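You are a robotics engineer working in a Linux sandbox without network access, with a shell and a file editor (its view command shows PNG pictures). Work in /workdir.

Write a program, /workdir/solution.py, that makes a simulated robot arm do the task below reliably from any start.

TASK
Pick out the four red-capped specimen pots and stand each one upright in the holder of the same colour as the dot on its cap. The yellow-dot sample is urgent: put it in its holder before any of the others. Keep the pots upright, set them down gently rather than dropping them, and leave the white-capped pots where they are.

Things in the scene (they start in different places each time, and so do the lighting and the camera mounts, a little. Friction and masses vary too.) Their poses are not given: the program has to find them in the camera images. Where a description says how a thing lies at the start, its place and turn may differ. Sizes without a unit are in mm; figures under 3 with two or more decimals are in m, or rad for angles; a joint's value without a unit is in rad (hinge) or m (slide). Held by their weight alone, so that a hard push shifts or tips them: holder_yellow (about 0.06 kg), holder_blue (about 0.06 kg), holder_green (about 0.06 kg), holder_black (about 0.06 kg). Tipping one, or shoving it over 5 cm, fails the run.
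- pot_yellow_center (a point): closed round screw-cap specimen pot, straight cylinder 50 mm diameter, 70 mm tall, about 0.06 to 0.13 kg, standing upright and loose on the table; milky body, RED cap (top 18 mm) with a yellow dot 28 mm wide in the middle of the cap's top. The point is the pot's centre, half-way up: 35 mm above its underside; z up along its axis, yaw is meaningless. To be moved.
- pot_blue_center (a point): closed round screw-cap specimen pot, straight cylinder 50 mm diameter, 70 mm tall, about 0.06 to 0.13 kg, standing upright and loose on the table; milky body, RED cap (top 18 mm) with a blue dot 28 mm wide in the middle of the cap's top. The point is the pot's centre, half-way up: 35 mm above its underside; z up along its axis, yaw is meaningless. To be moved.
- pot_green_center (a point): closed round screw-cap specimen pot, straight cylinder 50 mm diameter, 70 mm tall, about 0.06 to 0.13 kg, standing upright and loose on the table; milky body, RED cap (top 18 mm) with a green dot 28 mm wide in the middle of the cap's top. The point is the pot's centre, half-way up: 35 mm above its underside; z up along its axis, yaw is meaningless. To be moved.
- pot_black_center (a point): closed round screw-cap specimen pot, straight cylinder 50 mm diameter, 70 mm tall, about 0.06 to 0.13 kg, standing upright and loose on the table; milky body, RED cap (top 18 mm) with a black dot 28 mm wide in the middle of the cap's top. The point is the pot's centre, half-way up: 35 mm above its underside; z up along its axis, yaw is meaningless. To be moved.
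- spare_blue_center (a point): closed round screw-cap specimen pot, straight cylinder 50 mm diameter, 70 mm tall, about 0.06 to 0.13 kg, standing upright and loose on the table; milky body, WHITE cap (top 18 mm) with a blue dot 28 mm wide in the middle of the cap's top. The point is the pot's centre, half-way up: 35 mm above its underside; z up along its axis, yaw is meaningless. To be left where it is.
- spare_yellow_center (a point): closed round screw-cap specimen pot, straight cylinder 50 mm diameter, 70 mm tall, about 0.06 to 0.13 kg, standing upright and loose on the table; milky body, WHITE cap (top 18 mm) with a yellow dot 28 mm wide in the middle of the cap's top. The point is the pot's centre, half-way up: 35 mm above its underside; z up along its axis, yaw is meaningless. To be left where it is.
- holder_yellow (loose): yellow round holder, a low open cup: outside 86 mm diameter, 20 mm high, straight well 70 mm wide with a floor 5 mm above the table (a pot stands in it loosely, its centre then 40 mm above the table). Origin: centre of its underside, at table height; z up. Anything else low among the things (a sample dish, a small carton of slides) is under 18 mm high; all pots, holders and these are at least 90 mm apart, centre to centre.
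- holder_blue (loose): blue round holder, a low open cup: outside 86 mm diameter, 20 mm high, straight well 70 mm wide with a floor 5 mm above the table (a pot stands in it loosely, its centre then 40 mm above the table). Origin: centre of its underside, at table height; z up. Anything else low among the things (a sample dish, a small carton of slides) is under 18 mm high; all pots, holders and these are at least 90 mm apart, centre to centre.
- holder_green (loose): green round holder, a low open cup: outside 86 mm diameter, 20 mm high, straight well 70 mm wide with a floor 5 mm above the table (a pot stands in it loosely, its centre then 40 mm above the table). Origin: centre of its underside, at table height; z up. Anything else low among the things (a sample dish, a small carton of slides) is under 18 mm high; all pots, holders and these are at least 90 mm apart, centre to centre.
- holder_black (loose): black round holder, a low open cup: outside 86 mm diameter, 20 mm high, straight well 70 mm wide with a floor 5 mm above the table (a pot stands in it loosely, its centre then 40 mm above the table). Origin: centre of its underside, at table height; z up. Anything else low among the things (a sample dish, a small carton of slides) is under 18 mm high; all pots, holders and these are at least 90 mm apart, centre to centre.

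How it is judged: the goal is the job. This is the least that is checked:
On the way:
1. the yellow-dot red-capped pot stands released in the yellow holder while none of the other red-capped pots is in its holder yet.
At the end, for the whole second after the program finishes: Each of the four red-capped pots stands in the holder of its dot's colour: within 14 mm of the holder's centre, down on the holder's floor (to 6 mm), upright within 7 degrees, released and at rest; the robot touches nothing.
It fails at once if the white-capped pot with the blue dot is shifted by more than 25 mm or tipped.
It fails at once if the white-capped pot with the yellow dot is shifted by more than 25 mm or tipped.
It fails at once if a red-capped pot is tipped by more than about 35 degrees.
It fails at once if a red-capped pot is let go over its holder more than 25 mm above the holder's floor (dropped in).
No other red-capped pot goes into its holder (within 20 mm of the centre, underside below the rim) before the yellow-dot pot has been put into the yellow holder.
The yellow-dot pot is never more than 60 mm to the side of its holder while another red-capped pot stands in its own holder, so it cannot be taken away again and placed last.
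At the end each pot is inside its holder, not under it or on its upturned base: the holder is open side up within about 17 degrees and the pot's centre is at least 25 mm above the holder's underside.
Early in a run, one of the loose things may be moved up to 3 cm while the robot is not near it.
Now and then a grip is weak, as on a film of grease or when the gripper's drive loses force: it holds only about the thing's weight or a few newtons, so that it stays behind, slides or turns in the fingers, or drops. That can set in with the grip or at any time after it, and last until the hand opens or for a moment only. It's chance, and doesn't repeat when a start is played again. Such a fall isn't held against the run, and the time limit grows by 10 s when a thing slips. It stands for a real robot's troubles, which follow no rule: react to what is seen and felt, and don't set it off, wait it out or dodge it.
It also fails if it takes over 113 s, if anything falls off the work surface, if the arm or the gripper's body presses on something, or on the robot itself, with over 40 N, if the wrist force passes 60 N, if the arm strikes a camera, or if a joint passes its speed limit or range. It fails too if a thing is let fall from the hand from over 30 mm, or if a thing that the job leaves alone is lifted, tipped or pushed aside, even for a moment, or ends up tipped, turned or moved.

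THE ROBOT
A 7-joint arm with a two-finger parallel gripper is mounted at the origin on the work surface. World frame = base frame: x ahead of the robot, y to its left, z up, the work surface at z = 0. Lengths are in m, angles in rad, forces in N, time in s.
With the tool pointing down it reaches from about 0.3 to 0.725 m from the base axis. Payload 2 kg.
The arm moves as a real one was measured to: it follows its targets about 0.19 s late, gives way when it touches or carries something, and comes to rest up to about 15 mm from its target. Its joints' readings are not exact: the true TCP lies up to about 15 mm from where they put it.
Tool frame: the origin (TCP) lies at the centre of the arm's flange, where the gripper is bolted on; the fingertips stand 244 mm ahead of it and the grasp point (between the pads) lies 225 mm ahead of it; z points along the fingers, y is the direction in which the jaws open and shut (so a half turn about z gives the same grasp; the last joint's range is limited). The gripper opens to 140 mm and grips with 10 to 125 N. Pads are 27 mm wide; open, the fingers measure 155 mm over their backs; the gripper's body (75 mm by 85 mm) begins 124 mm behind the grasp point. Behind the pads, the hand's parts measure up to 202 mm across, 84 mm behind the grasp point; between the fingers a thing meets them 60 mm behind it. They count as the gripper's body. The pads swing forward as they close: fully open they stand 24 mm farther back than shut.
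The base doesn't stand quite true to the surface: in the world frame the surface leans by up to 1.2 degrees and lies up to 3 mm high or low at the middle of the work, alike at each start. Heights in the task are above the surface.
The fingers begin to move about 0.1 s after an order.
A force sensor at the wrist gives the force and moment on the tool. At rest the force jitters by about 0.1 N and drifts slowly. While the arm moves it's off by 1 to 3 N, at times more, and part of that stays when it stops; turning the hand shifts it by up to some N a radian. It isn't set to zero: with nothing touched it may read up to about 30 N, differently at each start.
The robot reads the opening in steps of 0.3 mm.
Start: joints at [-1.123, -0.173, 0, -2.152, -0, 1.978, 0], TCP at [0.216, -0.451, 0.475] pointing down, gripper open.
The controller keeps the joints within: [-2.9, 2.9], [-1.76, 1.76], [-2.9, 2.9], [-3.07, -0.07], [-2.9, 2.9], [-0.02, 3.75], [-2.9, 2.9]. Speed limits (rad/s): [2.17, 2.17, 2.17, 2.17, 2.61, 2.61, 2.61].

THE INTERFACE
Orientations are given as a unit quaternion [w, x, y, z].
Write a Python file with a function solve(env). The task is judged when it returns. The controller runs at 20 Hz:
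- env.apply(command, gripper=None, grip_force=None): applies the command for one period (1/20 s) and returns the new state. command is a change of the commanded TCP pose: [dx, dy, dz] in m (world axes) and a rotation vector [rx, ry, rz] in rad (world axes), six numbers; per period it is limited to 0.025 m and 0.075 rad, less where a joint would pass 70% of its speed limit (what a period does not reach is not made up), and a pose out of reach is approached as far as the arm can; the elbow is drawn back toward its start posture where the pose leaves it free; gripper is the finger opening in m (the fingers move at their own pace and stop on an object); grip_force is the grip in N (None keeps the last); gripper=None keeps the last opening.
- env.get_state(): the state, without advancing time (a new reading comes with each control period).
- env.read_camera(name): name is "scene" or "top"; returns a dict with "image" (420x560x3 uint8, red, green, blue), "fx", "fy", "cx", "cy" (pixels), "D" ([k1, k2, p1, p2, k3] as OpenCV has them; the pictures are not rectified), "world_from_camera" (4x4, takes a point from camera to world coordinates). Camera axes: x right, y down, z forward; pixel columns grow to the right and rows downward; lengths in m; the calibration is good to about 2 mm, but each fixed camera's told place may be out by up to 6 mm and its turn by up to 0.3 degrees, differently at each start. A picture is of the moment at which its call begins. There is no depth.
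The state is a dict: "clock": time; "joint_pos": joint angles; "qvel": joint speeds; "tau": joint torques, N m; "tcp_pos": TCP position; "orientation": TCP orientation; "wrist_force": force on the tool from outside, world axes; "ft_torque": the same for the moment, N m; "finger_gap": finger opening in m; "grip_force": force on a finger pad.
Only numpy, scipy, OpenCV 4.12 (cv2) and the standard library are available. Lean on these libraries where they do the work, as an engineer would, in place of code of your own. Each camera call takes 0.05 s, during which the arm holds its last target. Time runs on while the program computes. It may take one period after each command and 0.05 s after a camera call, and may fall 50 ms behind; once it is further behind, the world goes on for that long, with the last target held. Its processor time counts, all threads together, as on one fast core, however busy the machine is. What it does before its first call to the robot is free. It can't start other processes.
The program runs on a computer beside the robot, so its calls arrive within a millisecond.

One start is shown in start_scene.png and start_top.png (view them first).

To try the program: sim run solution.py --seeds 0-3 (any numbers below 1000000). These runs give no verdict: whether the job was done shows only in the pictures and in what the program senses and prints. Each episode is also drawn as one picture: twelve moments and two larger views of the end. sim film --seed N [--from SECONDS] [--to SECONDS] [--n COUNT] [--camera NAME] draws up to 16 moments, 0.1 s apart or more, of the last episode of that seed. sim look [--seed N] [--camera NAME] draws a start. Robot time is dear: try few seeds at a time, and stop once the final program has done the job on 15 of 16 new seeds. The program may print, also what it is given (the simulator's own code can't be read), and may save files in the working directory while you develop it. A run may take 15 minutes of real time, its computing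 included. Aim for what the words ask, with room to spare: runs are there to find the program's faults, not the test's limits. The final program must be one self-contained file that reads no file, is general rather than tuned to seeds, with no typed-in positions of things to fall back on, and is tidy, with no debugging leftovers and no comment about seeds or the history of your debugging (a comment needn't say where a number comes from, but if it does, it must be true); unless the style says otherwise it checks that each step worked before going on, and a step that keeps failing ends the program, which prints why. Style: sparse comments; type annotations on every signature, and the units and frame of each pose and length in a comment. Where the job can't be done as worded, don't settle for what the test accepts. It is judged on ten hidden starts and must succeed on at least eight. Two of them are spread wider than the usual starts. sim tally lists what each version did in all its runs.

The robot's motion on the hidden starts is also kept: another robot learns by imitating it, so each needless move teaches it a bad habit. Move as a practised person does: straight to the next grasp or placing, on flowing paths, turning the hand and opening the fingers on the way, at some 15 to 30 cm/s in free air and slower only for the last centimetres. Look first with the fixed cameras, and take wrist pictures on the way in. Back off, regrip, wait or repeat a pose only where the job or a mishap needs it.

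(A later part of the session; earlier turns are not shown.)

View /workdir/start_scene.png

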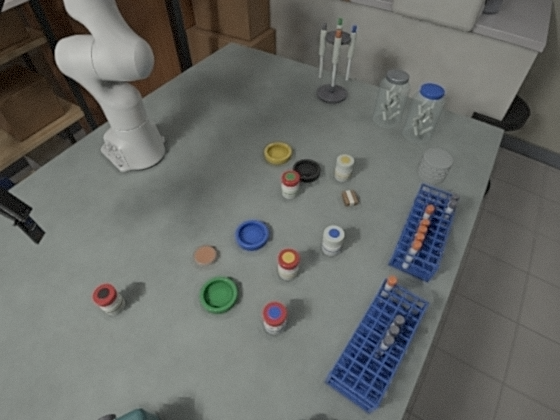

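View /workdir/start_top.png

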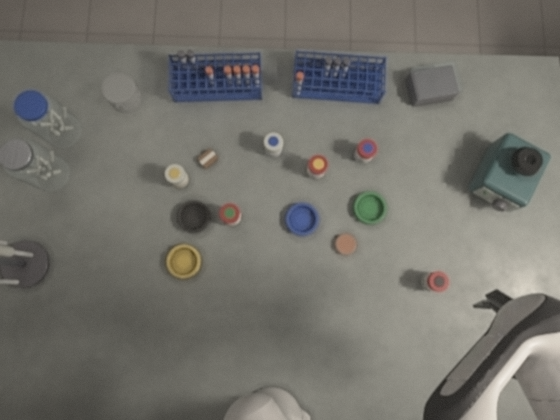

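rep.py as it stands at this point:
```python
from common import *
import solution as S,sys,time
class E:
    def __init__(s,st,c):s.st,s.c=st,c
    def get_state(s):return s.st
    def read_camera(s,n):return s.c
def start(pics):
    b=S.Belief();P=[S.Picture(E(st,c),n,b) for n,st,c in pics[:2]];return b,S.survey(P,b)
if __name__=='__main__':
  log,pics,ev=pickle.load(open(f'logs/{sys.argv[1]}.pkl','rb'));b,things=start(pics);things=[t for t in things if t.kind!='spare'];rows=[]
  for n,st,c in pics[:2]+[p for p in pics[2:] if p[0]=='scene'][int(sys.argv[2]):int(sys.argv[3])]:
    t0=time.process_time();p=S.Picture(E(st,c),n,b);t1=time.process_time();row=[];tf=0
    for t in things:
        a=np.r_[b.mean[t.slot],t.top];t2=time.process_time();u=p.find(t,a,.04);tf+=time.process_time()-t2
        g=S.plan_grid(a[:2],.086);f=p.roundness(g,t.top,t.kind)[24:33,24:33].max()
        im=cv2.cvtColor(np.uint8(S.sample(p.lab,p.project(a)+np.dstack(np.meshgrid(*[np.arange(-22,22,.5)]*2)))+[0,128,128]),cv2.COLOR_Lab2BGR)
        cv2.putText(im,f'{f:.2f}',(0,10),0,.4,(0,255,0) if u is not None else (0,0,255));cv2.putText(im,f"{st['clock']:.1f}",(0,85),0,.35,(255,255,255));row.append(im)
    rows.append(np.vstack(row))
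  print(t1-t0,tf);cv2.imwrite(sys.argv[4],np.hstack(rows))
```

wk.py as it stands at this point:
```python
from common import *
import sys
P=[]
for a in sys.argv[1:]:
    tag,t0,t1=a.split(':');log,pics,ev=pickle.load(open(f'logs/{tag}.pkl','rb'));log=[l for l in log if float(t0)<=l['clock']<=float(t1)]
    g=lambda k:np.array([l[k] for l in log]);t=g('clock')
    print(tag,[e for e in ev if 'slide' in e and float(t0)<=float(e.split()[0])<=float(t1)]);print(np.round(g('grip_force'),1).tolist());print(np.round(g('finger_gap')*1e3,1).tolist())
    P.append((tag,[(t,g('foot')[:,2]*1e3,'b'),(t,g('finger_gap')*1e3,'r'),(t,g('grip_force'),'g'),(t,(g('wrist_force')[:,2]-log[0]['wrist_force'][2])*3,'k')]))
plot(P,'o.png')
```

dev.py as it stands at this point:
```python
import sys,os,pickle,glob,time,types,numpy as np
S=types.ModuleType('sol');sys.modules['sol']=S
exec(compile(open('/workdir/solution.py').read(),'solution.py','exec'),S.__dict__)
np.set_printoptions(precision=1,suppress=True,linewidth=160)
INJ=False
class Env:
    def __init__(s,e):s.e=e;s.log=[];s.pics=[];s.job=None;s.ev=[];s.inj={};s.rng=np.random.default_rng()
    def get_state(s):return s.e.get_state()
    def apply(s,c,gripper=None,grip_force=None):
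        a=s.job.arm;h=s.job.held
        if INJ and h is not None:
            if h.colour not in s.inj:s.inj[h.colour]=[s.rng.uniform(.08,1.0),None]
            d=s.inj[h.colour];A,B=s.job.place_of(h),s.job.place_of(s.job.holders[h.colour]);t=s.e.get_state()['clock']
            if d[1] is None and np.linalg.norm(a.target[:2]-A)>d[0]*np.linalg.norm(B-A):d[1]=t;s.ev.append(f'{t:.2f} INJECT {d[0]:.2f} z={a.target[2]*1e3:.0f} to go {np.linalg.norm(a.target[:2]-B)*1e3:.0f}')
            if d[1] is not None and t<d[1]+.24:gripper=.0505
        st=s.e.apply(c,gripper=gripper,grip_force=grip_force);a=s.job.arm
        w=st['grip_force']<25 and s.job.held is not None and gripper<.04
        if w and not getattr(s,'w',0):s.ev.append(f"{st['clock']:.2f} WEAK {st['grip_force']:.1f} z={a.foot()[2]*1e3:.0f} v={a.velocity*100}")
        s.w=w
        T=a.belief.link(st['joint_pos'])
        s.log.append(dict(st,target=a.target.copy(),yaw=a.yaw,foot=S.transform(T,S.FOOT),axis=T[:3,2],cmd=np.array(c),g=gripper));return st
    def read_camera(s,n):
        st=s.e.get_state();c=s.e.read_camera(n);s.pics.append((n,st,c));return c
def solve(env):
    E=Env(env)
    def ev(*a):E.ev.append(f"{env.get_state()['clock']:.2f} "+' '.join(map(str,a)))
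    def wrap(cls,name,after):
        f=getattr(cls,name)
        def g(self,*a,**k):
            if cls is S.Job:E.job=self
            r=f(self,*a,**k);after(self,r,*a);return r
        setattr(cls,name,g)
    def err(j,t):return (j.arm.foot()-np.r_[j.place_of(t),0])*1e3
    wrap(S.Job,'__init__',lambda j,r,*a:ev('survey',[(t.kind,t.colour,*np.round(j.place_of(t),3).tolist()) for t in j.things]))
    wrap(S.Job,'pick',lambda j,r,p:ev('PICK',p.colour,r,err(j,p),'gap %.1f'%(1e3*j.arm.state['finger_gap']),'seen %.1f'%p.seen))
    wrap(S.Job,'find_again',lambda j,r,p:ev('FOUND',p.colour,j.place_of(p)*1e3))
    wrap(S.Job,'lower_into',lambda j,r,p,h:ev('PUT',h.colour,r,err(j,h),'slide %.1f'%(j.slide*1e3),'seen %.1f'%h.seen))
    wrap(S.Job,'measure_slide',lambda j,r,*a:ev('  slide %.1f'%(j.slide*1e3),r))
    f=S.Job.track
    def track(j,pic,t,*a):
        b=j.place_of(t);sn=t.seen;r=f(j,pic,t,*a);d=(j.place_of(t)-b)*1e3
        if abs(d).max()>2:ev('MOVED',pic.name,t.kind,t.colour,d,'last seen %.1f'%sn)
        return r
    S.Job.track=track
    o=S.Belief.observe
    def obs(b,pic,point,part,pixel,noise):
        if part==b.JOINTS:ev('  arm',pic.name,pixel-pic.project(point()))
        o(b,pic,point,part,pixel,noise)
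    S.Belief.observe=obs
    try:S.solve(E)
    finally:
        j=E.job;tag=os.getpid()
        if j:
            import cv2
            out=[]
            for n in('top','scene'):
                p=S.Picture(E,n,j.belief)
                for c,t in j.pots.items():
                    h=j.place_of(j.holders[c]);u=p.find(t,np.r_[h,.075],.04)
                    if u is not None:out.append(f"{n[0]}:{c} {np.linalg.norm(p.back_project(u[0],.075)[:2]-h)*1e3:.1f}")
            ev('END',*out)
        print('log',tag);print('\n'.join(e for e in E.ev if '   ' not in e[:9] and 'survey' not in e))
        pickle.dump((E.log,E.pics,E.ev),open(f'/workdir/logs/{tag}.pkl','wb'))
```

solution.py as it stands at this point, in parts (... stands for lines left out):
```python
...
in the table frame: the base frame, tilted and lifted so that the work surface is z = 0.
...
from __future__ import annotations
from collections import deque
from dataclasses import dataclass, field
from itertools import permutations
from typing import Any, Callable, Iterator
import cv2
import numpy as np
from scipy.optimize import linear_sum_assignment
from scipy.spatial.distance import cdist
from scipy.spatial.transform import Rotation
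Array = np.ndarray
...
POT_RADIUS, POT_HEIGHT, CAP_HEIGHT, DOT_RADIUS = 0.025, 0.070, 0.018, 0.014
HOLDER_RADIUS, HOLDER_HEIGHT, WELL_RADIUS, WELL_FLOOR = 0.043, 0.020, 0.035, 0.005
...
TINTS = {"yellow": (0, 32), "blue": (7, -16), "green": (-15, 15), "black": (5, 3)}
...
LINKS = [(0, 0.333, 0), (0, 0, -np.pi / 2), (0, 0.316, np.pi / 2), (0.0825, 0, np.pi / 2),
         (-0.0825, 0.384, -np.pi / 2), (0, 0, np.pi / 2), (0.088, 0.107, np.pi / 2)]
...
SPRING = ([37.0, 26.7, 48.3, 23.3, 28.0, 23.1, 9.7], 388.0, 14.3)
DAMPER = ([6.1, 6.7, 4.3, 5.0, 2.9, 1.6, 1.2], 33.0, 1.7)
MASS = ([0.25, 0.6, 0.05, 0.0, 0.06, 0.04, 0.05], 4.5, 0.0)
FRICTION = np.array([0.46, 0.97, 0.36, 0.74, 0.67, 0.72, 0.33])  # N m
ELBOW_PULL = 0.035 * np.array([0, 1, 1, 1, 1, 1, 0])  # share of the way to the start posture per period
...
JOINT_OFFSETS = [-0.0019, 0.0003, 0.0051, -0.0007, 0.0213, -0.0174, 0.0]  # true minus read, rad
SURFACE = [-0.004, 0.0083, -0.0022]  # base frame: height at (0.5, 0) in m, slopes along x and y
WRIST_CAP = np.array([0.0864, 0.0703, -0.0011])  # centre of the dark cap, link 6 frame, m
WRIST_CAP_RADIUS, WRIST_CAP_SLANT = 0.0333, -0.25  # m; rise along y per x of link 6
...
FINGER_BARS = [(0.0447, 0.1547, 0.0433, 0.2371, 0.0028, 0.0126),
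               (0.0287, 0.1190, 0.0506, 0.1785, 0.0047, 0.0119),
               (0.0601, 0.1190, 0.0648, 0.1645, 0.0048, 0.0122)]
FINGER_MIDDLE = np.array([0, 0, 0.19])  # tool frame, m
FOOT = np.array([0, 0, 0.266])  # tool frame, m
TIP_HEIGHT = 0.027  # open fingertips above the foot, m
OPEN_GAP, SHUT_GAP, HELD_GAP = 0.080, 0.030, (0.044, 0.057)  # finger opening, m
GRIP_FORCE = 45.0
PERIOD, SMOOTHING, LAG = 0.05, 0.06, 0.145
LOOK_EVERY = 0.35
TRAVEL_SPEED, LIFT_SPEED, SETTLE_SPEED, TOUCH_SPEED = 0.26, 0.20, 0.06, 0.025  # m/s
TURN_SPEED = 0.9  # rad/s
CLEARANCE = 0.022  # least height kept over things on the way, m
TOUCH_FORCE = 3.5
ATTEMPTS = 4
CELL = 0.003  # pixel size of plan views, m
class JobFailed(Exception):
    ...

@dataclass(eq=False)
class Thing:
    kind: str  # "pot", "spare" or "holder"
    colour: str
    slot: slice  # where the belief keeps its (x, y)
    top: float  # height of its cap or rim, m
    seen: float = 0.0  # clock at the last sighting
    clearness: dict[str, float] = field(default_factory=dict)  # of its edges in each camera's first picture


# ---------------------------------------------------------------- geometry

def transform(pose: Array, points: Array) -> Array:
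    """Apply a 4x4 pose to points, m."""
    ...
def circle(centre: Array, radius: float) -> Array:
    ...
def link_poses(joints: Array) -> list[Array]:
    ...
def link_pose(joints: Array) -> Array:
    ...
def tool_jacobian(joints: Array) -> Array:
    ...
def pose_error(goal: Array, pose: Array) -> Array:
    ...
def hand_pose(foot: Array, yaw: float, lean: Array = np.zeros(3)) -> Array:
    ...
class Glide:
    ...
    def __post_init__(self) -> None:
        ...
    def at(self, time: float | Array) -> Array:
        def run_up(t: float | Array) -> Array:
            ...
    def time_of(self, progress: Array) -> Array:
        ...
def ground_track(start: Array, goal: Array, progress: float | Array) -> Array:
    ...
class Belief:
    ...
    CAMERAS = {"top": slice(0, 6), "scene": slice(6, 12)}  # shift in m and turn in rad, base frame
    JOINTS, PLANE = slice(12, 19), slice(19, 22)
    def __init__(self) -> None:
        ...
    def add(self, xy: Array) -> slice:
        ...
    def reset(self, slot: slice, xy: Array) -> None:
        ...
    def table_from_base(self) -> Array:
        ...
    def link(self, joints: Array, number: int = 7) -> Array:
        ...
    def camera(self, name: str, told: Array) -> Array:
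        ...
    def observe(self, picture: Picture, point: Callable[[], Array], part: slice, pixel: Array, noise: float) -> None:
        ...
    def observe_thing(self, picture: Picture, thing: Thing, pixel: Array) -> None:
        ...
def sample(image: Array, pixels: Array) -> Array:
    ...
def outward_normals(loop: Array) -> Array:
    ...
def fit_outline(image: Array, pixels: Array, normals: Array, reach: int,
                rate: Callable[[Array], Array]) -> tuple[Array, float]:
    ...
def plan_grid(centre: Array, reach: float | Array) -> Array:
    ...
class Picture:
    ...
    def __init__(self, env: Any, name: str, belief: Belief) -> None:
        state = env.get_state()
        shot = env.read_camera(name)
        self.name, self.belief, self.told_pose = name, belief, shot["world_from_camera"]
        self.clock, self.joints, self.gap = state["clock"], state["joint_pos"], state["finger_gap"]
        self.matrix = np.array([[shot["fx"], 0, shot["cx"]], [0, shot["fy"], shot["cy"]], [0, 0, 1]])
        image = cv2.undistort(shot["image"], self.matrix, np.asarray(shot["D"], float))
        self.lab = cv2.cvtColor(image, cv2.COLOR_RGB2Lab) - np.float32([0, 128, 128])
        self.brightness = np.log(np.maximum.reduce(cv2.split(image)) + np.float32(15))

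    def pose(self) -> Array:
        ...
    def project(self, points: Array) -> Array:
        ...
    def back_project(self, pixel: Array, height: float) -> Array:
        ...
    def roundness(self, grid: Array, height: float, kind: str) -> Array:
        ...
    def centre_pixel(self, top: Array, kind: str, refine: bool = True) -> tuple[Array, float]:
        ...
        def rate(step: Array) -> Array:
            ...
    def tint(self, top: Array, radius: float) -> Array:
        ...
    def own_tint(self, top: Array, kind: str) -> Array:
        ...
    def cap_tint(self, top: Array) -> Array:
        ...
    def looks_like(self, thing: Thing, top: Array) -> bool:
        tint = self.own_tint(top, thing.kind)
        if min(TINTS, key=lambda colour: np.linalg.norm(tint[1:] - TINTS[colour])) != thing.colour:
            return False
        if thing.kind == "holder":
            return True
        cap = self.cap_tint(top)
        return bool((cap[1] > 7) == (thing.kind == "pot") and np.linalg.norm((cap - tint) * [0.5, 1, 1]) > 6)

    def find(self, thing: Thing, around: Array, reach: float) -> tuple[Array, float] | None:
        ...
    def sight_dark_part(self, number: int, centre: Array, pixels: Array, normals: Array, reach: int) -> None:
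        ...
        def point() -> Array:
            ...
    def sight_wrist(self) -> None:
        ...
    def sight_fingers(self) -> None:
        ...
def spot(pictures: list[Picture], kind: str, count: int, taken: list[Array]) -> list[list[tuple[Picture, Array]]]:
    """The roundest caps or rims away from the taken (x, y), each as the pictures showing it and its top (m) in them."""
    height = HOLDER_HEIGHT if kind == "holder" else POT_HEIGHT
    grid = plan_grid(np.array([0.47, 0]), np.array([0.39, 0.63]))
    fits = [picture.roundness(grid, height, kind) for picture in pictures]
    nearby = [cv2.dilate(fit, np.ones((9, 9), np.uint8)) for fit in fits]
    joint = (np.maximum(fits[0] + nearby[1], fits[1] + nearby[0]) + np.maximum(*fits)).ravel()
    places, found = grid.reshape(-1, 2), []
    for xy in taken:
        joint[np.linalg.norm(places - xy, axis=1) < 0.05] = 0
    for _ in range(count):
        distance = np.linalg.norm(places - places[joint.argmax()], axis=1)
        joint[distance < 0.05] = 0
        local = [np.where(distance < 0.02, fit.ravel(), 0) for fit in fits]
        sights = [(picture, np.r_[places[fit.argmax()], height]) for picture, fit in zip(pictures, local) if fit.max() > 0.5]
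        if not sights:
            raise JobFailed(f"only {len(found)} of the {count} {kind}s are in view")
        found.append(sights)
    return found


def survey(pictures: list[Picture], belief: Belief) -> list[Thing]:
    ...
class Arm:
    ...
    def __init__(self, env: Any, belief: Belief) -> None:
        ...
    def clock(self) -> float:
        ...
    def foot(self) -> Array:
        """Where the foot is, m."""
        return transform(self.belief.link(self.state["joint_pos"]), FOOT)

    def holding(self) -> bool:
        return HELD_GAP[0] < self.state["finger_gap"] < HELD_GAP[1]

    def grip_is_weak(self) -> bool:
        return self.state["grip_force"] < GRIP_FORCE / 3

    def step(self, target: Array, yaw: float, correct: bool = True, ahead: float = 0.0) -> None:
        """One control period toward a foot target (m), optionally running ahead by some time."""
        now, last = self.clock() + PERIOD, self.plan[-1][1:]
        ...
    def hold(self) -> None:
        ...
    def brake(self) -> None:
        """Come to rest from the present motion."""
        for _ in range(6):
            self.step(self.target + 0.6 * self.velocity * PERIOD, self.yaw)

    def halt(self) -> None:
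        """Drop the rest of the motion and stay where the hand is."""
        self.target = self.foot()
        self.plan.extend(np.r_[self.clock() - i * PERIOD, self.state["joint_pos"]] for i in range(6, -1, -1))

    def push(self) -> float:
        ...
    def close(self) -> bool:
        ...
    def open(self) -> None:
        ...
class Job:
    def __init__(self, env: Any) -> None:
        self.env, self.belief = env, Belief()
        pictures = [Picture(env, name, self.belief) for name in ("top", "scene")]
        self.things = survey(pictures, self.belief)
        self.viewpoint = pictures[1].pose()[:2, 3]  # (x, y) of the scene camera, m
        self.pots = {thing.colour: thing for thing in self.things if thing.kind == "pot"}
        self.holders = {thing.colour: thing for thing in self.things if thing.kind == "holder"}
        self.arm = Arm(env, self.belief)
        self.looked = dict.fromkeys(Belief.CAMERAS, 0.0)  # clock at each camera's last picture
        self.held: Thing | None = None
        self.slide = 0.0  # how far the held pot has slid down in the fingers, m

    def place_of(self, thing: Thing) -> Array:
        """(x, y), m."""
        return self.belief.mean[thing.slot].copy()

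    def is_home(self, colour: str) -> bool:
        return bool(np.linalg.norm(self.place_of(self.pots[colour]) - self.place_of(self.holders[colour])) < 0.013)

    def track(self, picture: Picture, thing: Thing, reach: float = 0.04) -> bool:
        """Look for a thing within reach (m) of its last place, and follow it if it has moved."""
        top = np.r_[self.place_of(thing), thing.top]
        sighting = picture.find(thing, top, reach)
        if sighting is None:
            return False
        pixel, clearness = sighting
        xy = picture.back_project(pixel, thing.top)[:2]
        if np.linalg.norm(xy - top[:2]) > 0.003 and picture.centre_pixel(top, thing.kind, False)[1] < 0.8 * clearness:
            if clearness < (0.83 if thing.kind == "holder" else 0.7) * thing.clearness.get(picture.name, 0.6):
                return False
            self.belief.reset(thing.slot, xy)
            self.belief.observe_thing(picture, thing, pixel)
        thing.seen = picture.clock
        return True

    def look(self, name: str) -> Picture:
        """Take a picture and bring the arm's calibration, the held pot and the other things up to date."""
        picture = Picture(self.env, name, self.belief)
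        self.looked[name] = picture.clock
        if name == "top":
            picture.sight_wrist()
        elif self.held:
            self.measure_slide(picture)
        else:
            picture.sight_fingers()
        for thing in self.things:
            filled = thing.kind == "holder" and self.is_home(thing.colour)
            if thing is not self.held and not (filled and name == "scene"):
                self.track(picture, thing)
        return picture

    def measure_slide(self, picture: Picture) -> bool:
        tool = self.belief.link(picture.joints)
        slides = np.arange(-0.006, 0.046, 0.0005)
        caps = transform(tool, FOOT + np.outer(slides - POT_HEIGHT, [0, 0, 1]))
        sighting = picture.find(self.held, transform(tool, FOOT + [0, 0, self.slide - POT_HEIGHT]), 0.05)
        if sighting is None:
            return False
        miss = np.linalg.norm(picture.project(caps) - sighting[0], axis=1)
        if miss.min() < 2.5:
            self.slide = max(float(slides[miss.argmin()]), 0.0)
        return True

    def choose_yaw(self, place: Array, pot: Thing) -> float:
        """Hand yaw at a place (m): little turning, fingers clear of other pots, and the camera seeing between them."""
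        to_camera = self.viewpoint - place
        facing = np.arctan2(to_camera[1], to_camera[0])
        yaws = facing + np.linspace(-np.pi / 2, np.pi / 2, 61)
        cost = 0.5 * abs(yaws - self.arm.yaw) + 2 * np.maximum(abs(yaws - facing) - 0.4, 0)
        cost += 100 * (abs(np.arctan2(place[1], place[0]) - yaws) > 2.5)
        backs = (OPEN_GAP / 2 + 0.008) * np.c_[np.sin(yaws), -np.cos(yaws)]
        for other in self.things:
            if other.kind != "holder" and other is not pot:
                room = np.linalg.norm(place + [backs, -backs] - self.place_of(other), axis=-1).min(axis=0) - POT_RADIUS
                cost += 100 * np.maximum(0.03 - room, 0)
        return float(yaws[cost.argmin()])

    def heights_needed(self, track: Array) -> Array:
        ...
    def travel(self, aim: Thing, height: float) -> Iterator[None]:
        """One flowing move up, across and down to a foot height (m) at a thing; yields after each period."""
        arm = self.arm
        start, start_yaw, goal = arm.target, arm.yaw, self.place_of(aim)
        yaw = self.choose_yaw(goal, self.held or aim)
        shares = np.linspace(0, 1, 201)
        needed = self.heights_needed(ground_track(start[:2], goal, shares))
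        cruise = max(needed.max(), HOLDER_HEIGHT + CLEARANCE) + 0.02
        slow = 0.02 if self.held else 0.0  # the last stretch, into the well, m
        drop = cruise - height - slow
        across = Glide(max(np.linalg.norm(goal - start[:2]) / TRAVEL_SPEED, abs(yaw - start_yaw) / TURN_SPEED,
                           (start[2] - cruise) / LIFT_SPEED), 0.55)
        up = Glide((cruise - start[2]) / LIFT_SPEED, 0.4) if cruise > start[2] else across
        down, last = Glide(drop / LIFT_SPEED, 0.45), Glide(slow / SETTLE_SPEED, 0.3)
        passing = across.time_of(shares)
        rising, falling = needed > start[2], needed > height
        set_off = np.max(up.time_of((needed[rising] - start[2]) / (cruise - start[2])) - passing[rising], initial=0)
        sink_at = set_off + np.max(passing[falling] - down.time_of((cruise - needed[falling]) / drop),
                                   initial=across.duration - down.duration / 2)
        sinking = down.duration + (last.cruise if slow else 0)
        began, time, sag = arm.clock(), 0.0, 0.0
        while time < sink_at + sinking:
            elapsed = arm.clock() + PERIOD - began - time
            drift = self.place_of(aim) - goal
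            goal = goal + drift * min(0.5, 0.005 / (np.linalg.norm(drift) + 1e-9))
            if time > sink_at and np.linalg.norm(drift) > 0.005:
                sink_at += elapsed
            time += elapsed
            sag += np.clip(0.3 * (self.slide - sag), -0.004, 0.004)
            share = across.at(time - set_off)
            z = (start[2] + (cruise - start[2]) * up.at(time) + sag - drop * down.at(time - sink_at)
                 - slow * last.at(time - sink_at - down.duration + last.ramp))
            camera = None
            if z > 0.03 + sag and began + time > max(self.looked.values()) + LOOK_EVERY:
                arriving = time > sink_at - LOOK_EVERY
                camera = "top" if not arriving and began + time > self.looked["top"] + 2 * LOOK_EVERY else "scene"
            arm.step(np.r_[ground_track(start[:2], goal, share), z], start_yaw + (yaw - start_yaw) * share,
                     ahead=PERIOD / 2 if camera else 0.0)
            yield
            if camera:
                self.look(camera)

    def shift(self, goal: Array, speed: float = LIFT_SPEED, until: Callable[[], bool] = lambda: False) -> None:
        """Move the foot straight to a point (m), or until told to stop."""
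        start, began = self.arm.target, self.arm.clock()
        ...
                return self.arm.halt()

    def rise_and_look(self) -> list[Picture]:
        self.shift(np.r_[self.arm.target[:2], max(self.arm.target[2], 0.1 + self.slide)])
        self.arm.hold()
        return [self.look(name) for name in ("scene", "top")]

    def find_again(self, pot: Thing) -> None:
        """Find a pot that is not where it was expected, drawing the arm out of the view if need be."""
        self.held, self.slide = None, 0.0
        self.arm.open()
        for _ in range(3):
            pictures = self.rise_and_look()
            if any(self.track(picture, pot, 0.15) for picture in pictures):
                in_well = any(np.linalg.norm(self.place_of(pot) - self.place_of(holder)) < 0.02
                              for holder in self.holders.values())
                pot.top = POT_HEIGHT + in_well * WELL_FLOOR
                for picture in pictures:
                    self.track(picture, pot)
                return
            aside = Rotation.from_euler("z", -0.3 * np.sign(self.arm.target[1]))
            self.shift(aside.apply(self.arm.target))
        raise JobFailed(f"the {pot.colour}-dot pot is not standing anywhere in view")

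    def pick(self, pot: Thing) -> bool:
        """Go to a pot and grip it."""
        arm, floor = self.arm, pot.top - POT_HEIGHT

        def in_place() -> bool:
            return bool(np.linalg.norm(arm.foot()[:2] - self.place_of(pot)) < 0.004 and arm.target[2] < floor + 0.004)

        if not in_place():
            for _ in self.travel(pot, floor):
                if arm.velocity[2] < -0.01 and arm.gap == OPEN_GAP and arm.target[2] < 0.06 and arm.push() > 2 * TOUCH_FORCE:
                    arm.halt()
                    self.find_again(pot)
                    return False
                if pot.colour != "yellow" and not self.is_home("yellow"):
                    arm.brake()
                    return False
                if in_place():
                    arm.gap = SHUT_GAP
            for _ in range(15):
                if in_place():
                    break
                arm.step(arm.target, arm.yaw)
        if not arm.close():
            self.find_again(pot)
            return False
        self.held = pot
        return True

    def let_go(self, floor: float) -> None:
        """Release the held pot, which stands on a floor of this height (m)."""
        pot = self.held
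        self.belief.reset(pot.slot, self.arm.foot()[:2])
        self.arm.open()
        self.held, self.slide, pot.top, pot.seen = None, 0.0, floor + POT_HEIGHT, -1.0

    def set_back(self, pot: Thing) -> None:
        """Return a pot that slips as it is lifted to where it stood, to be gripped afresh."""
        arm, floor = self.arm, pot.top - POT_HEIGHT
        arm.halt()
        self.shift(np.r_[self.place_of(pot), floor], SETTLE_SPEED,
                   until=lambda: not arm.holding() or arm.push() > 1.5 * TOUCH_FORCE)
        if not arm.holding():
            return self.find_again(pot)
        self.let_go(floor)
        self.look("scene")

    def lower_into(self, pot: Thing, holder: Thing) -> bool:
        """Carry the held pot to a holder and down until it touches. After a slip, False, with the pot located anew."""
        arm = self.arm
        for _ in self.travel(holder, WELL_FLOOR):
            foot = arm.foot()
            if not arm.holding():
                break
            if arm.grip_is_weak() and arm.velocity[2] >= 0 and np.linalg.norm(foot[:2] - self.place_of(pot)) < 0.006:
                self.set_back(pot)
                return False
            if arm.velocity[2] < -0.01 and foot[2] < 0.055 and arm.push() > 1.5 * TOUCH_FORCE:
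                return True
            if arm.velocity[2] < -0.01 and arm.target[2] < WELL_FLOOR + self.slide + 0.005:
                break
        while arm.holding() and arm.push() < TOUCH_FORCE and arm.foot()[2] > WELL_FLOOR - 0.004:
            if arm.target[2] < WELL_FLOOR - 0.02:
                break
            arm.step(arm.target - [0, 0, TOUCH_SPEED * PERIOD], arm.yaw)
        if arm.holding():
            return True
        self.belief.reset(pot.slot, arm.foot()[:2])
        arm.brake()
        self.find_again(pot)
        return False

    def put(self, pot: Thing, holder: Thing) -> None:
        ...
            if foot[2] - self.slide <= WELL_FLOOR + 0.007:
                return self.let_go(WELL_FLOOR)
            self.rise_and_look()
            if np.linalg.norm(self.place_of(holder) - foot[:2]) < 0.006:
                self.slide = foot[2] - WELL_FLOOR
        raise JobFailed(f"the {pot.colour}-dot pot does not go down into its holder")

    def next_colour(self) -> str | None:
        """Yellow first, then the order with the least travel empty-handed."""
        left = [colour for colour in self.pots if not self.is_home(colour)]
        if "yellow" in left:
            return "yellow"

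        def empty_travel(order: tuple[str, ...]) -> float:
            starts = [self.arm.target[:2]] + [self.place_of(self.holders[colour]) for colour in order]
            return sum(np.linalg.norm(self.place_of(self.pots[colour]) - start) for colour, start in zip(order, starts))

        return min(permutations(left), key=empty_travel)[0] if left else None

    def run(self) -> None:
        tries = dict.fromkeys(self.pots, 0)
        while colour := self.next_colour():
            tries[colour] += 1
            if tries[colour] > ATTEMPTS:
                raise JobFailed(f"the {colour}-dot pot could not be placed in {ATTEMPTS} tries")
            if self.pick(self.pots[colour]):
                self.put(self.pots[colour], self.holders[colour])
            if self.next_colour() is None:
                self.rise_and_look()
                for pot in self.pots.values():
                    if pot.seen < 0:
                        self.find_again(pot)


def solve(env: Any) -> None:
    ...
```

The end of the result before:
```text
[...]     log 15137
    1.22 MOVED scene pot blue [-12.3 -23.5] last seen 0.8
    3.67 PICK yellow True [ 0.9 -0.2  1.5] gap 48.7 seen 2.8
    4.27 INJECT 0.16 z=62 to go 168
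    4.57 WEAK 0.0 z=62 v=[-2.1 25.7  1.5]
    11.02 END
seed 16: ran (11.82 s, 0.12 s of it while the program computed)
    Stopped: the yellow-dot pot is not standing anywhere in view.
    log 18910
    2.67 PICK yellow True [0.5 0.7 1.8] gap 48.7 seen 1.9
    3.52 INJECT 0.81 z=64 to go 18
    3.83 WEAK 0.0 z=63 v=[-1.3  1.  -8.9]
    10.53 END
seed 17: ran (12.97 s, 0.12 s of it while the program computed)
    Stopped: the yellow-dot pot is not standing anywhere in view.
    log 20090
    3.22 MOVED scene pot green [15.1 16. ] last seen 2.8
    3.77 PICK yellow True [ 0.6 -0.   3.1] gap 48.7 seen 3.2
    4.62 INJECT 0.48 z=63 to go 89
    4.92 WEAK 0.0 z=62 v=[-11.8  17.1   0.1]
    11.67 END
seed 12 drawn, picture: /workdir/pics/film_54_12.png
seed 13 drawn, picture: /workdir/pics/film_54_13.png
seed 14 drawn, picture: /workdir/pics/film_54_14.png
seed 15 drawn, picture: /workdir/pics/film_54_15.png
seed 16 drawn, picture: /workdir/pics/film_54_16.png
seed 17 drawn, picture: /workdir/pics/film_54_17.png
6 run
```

```bash
cd /workdir; cat > dr.py <<'E'
from rep import *
rows=[]
for tag in sys.argv[1:]:
    log,pics,ev=pickle.load(open(f'logs/{tag}.pkl','rb'));t0=[float(e.split()[0]) for e in ev if 'INJECT' in e or 'WEAK' in e][-1]
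    f=[l['foot'] for l in log if l['clock']>t0][0];row=[]
    sel=[p for p in pics if p[1]['clock']>t0-.5];sel=sel[:6]+sel[-2:]
    for n,st,c in sel:
        u=proj(c,[f[0],f[1],.04])[0];im=cv2.resize(cv2.getRectSubPix(c['image'],(110,110),tuple(map(float,u)))[:,:,::-1],None,fx=2,fy=2,interpolation=cv2.INTER_CUBIC)
        cv2.putText(im,f"{tag} {st['clock']-t0:.2f}",(0,12),0,.45,(0,255,255));row.append(im)
    rows.append(np.hstack(row+[row[0]*0]*(8-len(row))))
cv2.imwrite('o.png',np.vstack(rows))
E
python3 dr.py 15133 15130 15135 15137 18910 20090
```

View /workdir/o.png

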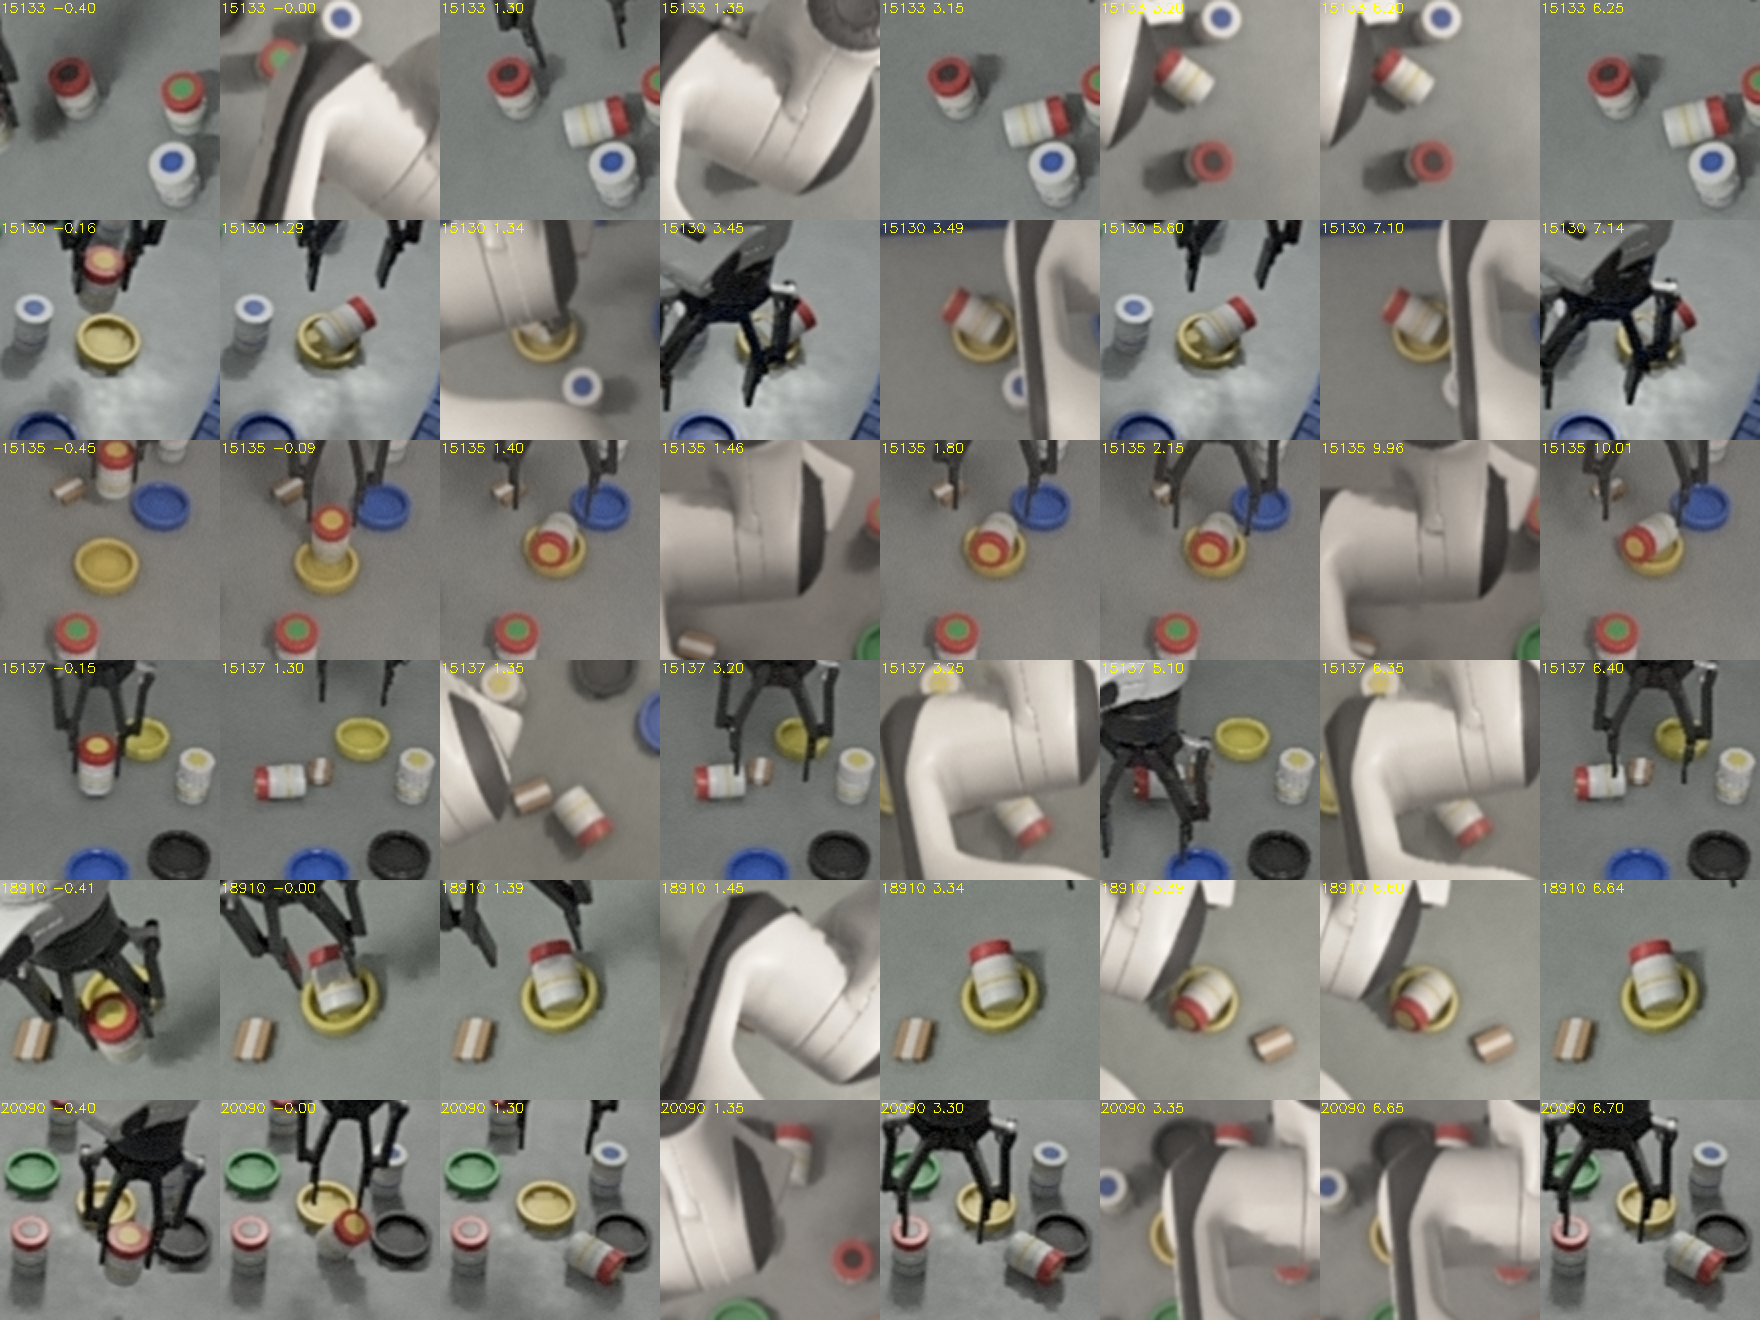

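```bash
cd /workdir; python3 - <<'E'
s=open('solution.py').read()
def rep(a,b):
    global s
    assert a in s,a
    s=s.replace(a,b)
a=s.index("    def find_again(self");b=s.index("    def pick(self")
s=s[:a]+'''    def find_again(self, pot: Thing, cameras: int = 1) -> None:
        """Find a pot near its last place in so many cameras, drawing the arm out of their view if need be."""
        self.held, self.slide = None, 0.0
        self.arm.open()
        aside = Rotation.from_euler("z", -np.copysign(0.35, self.arm.target[1]))
        sightings: dict[str, tuple[Picture, Array]] = {}
        for attempt in range(3):
            if attempt:
                self.shift(aside.apply(self.arm.target))
            for picture in self.rise_and_look():
                if sighting := picture.find(pot, np.r_[self.place_of(pot), pot.top], 0.15):
                    sightings[picture.name] = picture, sighting[0]
            if len(sightings) >= cameras:
                break
        places = np.array([picture.back_project(pixel, POT_HEIGHT + WELL_FLOOR / 2)[:2]
                           for picture, pixel in sightings.values()])
        if not sightings or np.linalg.norm(places[0] - places[-1]) > 0.008:
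            raise JobFailed(f"the {pot.colour}-dot pot has fallen over or is out of sight")
        in_well = any(np.linalg.norm(places[0] - self.place_of(holder)) < 0.02 for holder in self.holders.values())
        pot.top, pot.unchecked = POT_HEIGHT + in_well * WELL_FLOOR, False
        self.belief.reset(pot.slot, places[0])
        for picture, pixel in sightings.values():
            self.belief.observe_thing(picture, pot, pixel)

'''+s[b:]
rep("    seen: float = 0.0  # clock at the last sighting\n","    unchecked: bool = False  # set down and not seen since\n")
rep("        thing.seen = picture.clock\n        return True","        thing.unchecked = False")
rep('''    def track(self, picture: Picture, thing: Thing, reach: float = 0.04) -> bool:
        """Look for a thing within reach (m) of its last place, and follow it if it has moved."""''','''    def track(self, picture: Picture, thing: Thing) -> None:
        """Look for a thing near its last place, and follow it if it has clearly moved."""''')
rep('''picture.find(thing, top, reach)
        if sighting is None:
            return False''','''picture.find(thing, top, 0.04)
        if sighting is None:
            return''')
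rep('''0.6):
                return False
''','''0.6):
                return
            self.changes += 1
''')
rep("        self.held: Thing | None = None\n","        self.changes = 0  # how often a thing was found moved\n        self.held: Thing | None = None\n")
rep("pot.top, pot.seen = None, 0.0, floor + POT_HEIGHT, -1.0","pot.top, pot.unchecked = None, 0.0, floor + POT_HEIGHT, True")
rep("if pot.seen < 0:","if pot.unchecked:")
rep('''    def measure_slide(self, picture: Picture) -> bool:''','''    def measure_slide(self, picture: Picture) -> None:''')
rep('''        if sighting is None:
            return False
        miss = np.linalg.norm(picture.project(caps) - sighting[0], axis=1)
        if miss.min() < 2.5:
            self.slide = max(float(slides[miss.argmin()]), 0.0)
        return True
''','''        if sighting:
            miss = np.linalg.norm(picture.project(caps) - sighting[0], axis=1)
            if miss.min() < 2.5:
                self.slide = max(float(slides[miss.argmin()]), 0.0)
''')
rep('''        """Come to rest from the present motion."""
''','''        """Come to rest: smoothly, but at once if on the way down."""
        if self.descending():
            return self.halt()
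''')
rep("        self.target = self.foot()\n","        self.target, self.velocity = self.foot(), np.zeros(3)\n")
rep("    def grip_is_weak","    def descending(self) -> bool:\n        return bool(self.velocity[2] < -0.01)\n\n    def grip_is_weak")
rep("arm.velocity[2] < -0.01 and","arm.descending() and")
rep("arm.velocity[2] >= 0 and","not arm.descending() and")
rep("GRIP_FORCE / 3","GRIP_FORCE / 2")
rep("floor], SETTLE_SPEED,","floor], LIFT_SPEED / 2,")
rep('''        arm.brake()
        self.find_again(pot)''','''        arm.brake()
        self.find_again(pot, cameras=2)''')
rep('''def choose_yaw(self, place: Array, pot: Thing) -> float:
        """Hand yaw at a place (m): little turning, fingers clear of other pots, and the camera seeing between them."""
''','''def choose_yaw(self, aim: Thing, start_yaw: float) -> float:
        """Hand yaw at a thing: little turning, fingers clear of other pots, and the camera seeing between them."""
        place = self.place_of(aim)
''')
rep("abs(yaws - self.arm.yaw)","abs(yaws - start_yaw)")
rep('''other.kind != "holder" and other is not pot:''','''other.kind != "holder" and other not in (aim, self.held):''')
rep("yaw = self.choose_yaw(goal, self.held or aim)","yaw = best_yaw = self.choose_yaw(aim, start_yaw)")
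rep('''            if time > sink_at and np.linalg.norm(drift) > 0.005:
''','''            yaw += np.clip(0.4 * (best_yaw - yaw), -0.03, 0.03)
            if time > sink_at and (np.linalg.norm(drift) > 0.005 or abs(best_yaw - yaw) > 0.2):
''')
rep('''            if camera:
                self.look(camera)
''','''            if camera:
                changes = self.changes
                self.look(camera)
                if self.changes > changes and time < sink_at:
                    best_yaw = self.choose_yaw(aim, yaw)
''')
rep('''    def next_colour(self) -> str | None:
        """Yellow first, then the order with the least travel empty-handed."""
        left = [colour for colour in self.pots if not self.is_home(colour)]
        if "yellow" in left:
            return "yellow"
''','''    def next_colour(self, last: str | None) -> str | None:
        """Yellow first, then an unfinished pot, then the order with the least travel empty-handed."""
        left = [colour for colour in self.pots if not self.is_home(colour)]
        for colour in ("yellow", last):
            if colour in left:
                return colour
''')
rep('''        tries = dict.fromkeys(self.pots, 0)
        while colour := self.next_colour():''','''        tries, colour = dict.fromkeys(self.pots, 0), None
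        while colour := self.next_colour(colour):''')
rep("if self.next_colour() is None:","if all(map(self.is_home, self.pots)):")
rep('''    for xy in taken:
''','''    if kind == "holder":
        joint[np.linalg.norm(places, axis=1) > 0.78] = 0  # out of reach
    for xy in taken:
''')
rep("        self.clock, self.joints, self.gap = state[\"clock\"], ","        self.joints, self.gap = ")
rep('''        picture = Picture(self.env, name, self.belief)
        self.looked[name] = picture.clock
''','''        self.looked[name] = self.arm.clock()
        picture = Picture(self.env, name, self.belief)
''')
open('solution.py','w').write(s)
s=open('dev.py').read()
rep(",'seen %.1f'%p.seen","");rep(",'seen %.1f'%h.seen","");rep("sn=t.seen;","");rep(",'last seen %.1f'%sn","")
rep("def track(j,pic,t,*a):","def track(j,pic,t,*a):\n        if BLIND and t.kind=='holder' and t.colour in E.blind:return")
rep("s.ev=[];","s.ev=[];s.blind=set();")
rep("INJ=False","INJ=False;BLIND=False")
rep("    o=S.Belief.observe","""    li=S.Job.lower_into;done=set()
    def lower(j,p,h):
        if BLIND and h.colour not in done:
            done.add(h.colour);E.blind.add(h.colour);a=E.rng.uniform(0,6.3);d=E.rng.uniform(.014,.03)*np.array([np.cos(a),np.sin(a)]);j.belief.mean[h.slot]+=d;ev('BLIND',d*1e3)
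        r=li(j,p,h);E.blind.clear();return r
    S.Job.lower_into=lower
    o=S.Belief.observe""")
rep("if d[1] is None and np.linalg.norm(a.target[:2]-A)>d[0]*np.linalg.norm(B-A):","if d[1] is None and ((np.linalg.norm(a.target[:2]-B)<.012 and a.target[2]<.04+.08*d[0]) if h.colour in('yellow','green') else a.target[2]>.03*d[0]):")
open('dev.py','w').write(s)
E
sed 's/INJ=False/INJ=True/' dev.py > inj.py;sed 's/BLIND=False/BLIND=True/' dev.py > blind.py; sim run inj.py --seeds 12-13 | grep -v -e printed;  sim run blind.py --seeds 14-15 | grep -v -e printed
```

```text
seed 12: ran (18.27 s, 0.12 s of it while the program computed)
  peaks (forces smoothed over 0.04 s; joint_speed as a share of its limit): {'wrist_N': 43.16, 'joint_speed': 0.53}
    Stopped: the blue-dot pot has fallen over or is out of sight.
    log 26250
    2.02 PICK yellow True [ 0.9 -0.9  1.7] gap 48.7
    2.42 MOVED top holder blue [20.4  8.9]
    5.62 INJECT 0.16 z=39 to go 0
    5.92 WEAK 0.4 z=32 v=[-0.   0.  -6.2]
    6.08 PUT yellow True [ 2.4 -0.9 25.9] slide 0.0
    8.72 PUT yellow True [ 1.3  0.1 26.3] slide 14.5
    9.47 MOVED scene pot yellow [-4.1  8.1]
    10.93 PICK blue True [-0.8 -0.9 -0.9] gap 48.7
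    11.22 INJECT 0.92 z=30 to go 166
    11.53 WEAK 0.1 z=42 v=[ 0.1  0.2 -2.9]
    16.98 END t:yellow 7.1 s:yellow 8.7
seed 13: ran (35.22 s, 0.12 s of it while the program computed)
  peaks (forces smoothed over 0.04 s; joint_speed as a share of its limit): {'wrist_N': 31.24, 'joint_speed': 0.46}
    All four pots stand in their holders.
    log 26251
    2.32 PICK yellow True [ 0.8 -1.   1.3] gap 48.7
    3.12 MOVED scene holder black [ 14.6 -19.8]
    5.07 INJECT 0.13 z=37 to go 0
    5.37 WEAK 0.2 z=31 v=[-0.  -0.  -6.1]
    5.52 PUT yellow True [ 1.3  0.6 24.7] slide 0.0
    8.22 PICK black True [ 1.2 -0.   0.5] gap 48.7
    8.37 INJECT 0.22 z=8 to go 460
    8.67 WEAK 0.1 z=13 v=[ 0.  -0.  -0.4]
    9.02 PUT black False [  60.7 -456.9   19.1] slide 0.0
    9.77 MOVED scene spare yellow [ -3.8 -10.5]
    10.42 PICK black True [0.9 0.4 0.4] gap 48.7
    11.87 MOVED scene spare yellow [4.2 9.9]
    14.22 PUT black True [ 0.5 -0.4  4.6] slide 0.0
    16.27 PICK blue True [-0.4  0.8  2. ] gap 48.7
    16.52 INJECT 0.63 z=21 to go 417
    16.82 WEAK 0.0 z=31 v=[ 0.   0.1 -1.2]
    17.92 MOVED scene pot blue [11.1  0.7]
    17.97 FOUND blue [580.3 342.7]
    17.97 PUT blue False [-109.2  395.6   98.8] slide 0.0
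    19.42 PICK blue True [0.7 0.6 0.9] gap 48.7
    22.77 PUT blue True [ 0.2 -0.4  5.3] slide 0.0
    24.77 PICK green True [ 1.7 -0.7  1.3] gap 48.7
    26.87 INJECT 0.37 z=66 to go 0
    27.12 PUT green True [ 2.2 -1.8 54.2] slide 0.5
    27.22 WEAK 9.7 z=54 v=[0.  0.  0.2]
    29.22 MOVED scene pot green [ 1.1 10.3]
    33.07 MOVED top pot green [ 4.3 -4.7]
    33.07 MOVED top holder green [4.3 4.5]
    33.07 FOUND green [394.4 224.4]
    33.07 PUT green False [  47.3 -310.4  106. ] slide 0.0
    33.92 END t:black 1.1 t:yellow 4.6 t:green 1.9 t:blue 2.3 s:black 2.7 s:yellow 5.5 s:green 1.3 s:blue 3.6
seed 12 drawn, picture: /workdir/pics/film_56_12.png
seed 13 drawn, picture: /workdir/pics/film_56_13.png
2 run
seed 14: ran (35.83 s, 0.23 s of it while the program computed)
  peaks (forces smoothed over 0.04 s; joint_speed as a share of its limit): {'wrist_N': 11.74, 'joint_speed': 0.44}
    All four pots stand in their holders.
    log 31995
    3.98 MOVED scene pot black [-13.9   3.6]
    4.78 PICK yellow True [ 0.4 -0.2  2.7] gap 48.7
    4.78 BLIND [13.   6.6]
    7.67 PUT yellow True [-0.7  1.7 20.9] slide 1.0
    8.57 MOVED scene holder yellow [-11.4  -7.6]
    10.47 PUT yellow True [0.4 0.5 6.2] slide 1.0
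    12.62 PICK green True [ 0.8 -1.6  2.1] gap 48.7
    12.62 BLIND [ 4.6 13.8]
    14.53 PUT green True [ 3.  -0.8 20.6] slide 0.0
    15.43 MOVED scene holder green [ -1.6 -14.4]
    17.23 PUT green True [ 1.  -0.2  5.8] slide 0.0
    19.43 PICK blue True [-0.1 -0.8  2.3] gap 48.7
    19.43 BLIND [  5.9 -28.6]
    22.23 PUT blue True [ 1.3 -0.3 21.5] slide 1.5
    23.12 MOVED scene holder blue [-5.6 29.4]
    25.02 PUT blue True [0.3 0.5 6.6] slide 1.0
    27.12 PICK black True [0.6 0.7 1.1] gap 48.7
    27.12 BLIND [-19.4  -8.5]
    30.57 PUT black True [ 0.1 -1.6 21. ] slide 0.0
    31.48 MOVED scene holder black [20.9  7.9]
    33.17 PUT black True [ 0.2 -0.2  6.2] slide 0.0
    34.42 END t:blue 1.8 t:yellow 1.6 s:blue 1.9 s:black 0.9
seed 15: ran (35.98 s, 0.17 s of it while the program computed)
  peaks (forces smoothed over 0.04 s; joint_speed as a share of its limit): {'wrist_N': 12.91, 'joint_speed': 0.32}
    All four pots stand in their holders.
    log 31996
    1.18 MOVED scene pot blue [-12.3 -23.5]
    3.67 PICK yellow True [ 1.3 -0.4  1.8] gap 48.7
    3.67 BLIND [-18. -21.]
    5.67 PUT yellow True [ 2.1 -0.2 20.5] slide 0.0
    6.58 MOVED scene holder yellow [20.7 21.8]
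    8.32 PUT yellow True [0.2 0.2 5.4] slide 0.0
    12.03 PICK green True [-0.  -1.7  2.4] gap 48.7
    12.03 BLIND [-16.6   8.5]
    13.97 PUT green True [ 0.1 -0.3 20.1] slide 1.0
    14.88 MOVED scene holder green [18.1 -9.1]
    16.77 PUT green True [ 0.5 -0.6  5.6] slide 0.0
    19.43 PICK blue True [ 0.8 -1.3  2.3] gap 48.7
    19.43 BLIND [15.3 -8.3]
    21.98 PUT blue True [ 1.9  0.3 20.5] slide 0.5
    22.88 MOVED scene holder blue [-14.1   8.3]
    24.77 PUT blue True [0.7 0.2 5.7] slide 0.0
    27.57 PICK black True [ 0.9 -0.   1.6] gap 48.7
    27.57 BLIND [ 10.4 -17.5]
    30.57 PUT black True [ 0.7  0.8 20.7] slide 0.0
    31.48 MOVED scene holder black [-9.  17.6]
    33.38 PUT black True [0.4 0.5 5.7] slide 0.0
    34.62 END t:blue 1.7 t:green 1.4 t:yellow 2.6 s:black 1.5 s:blue 2.2 s:green 1.1
seed 14 drawn, picture: /workdir/pics/film_58_14.png
seed 15 drawn, picture: /workdir/pics/film_58_15.png
2 run
```

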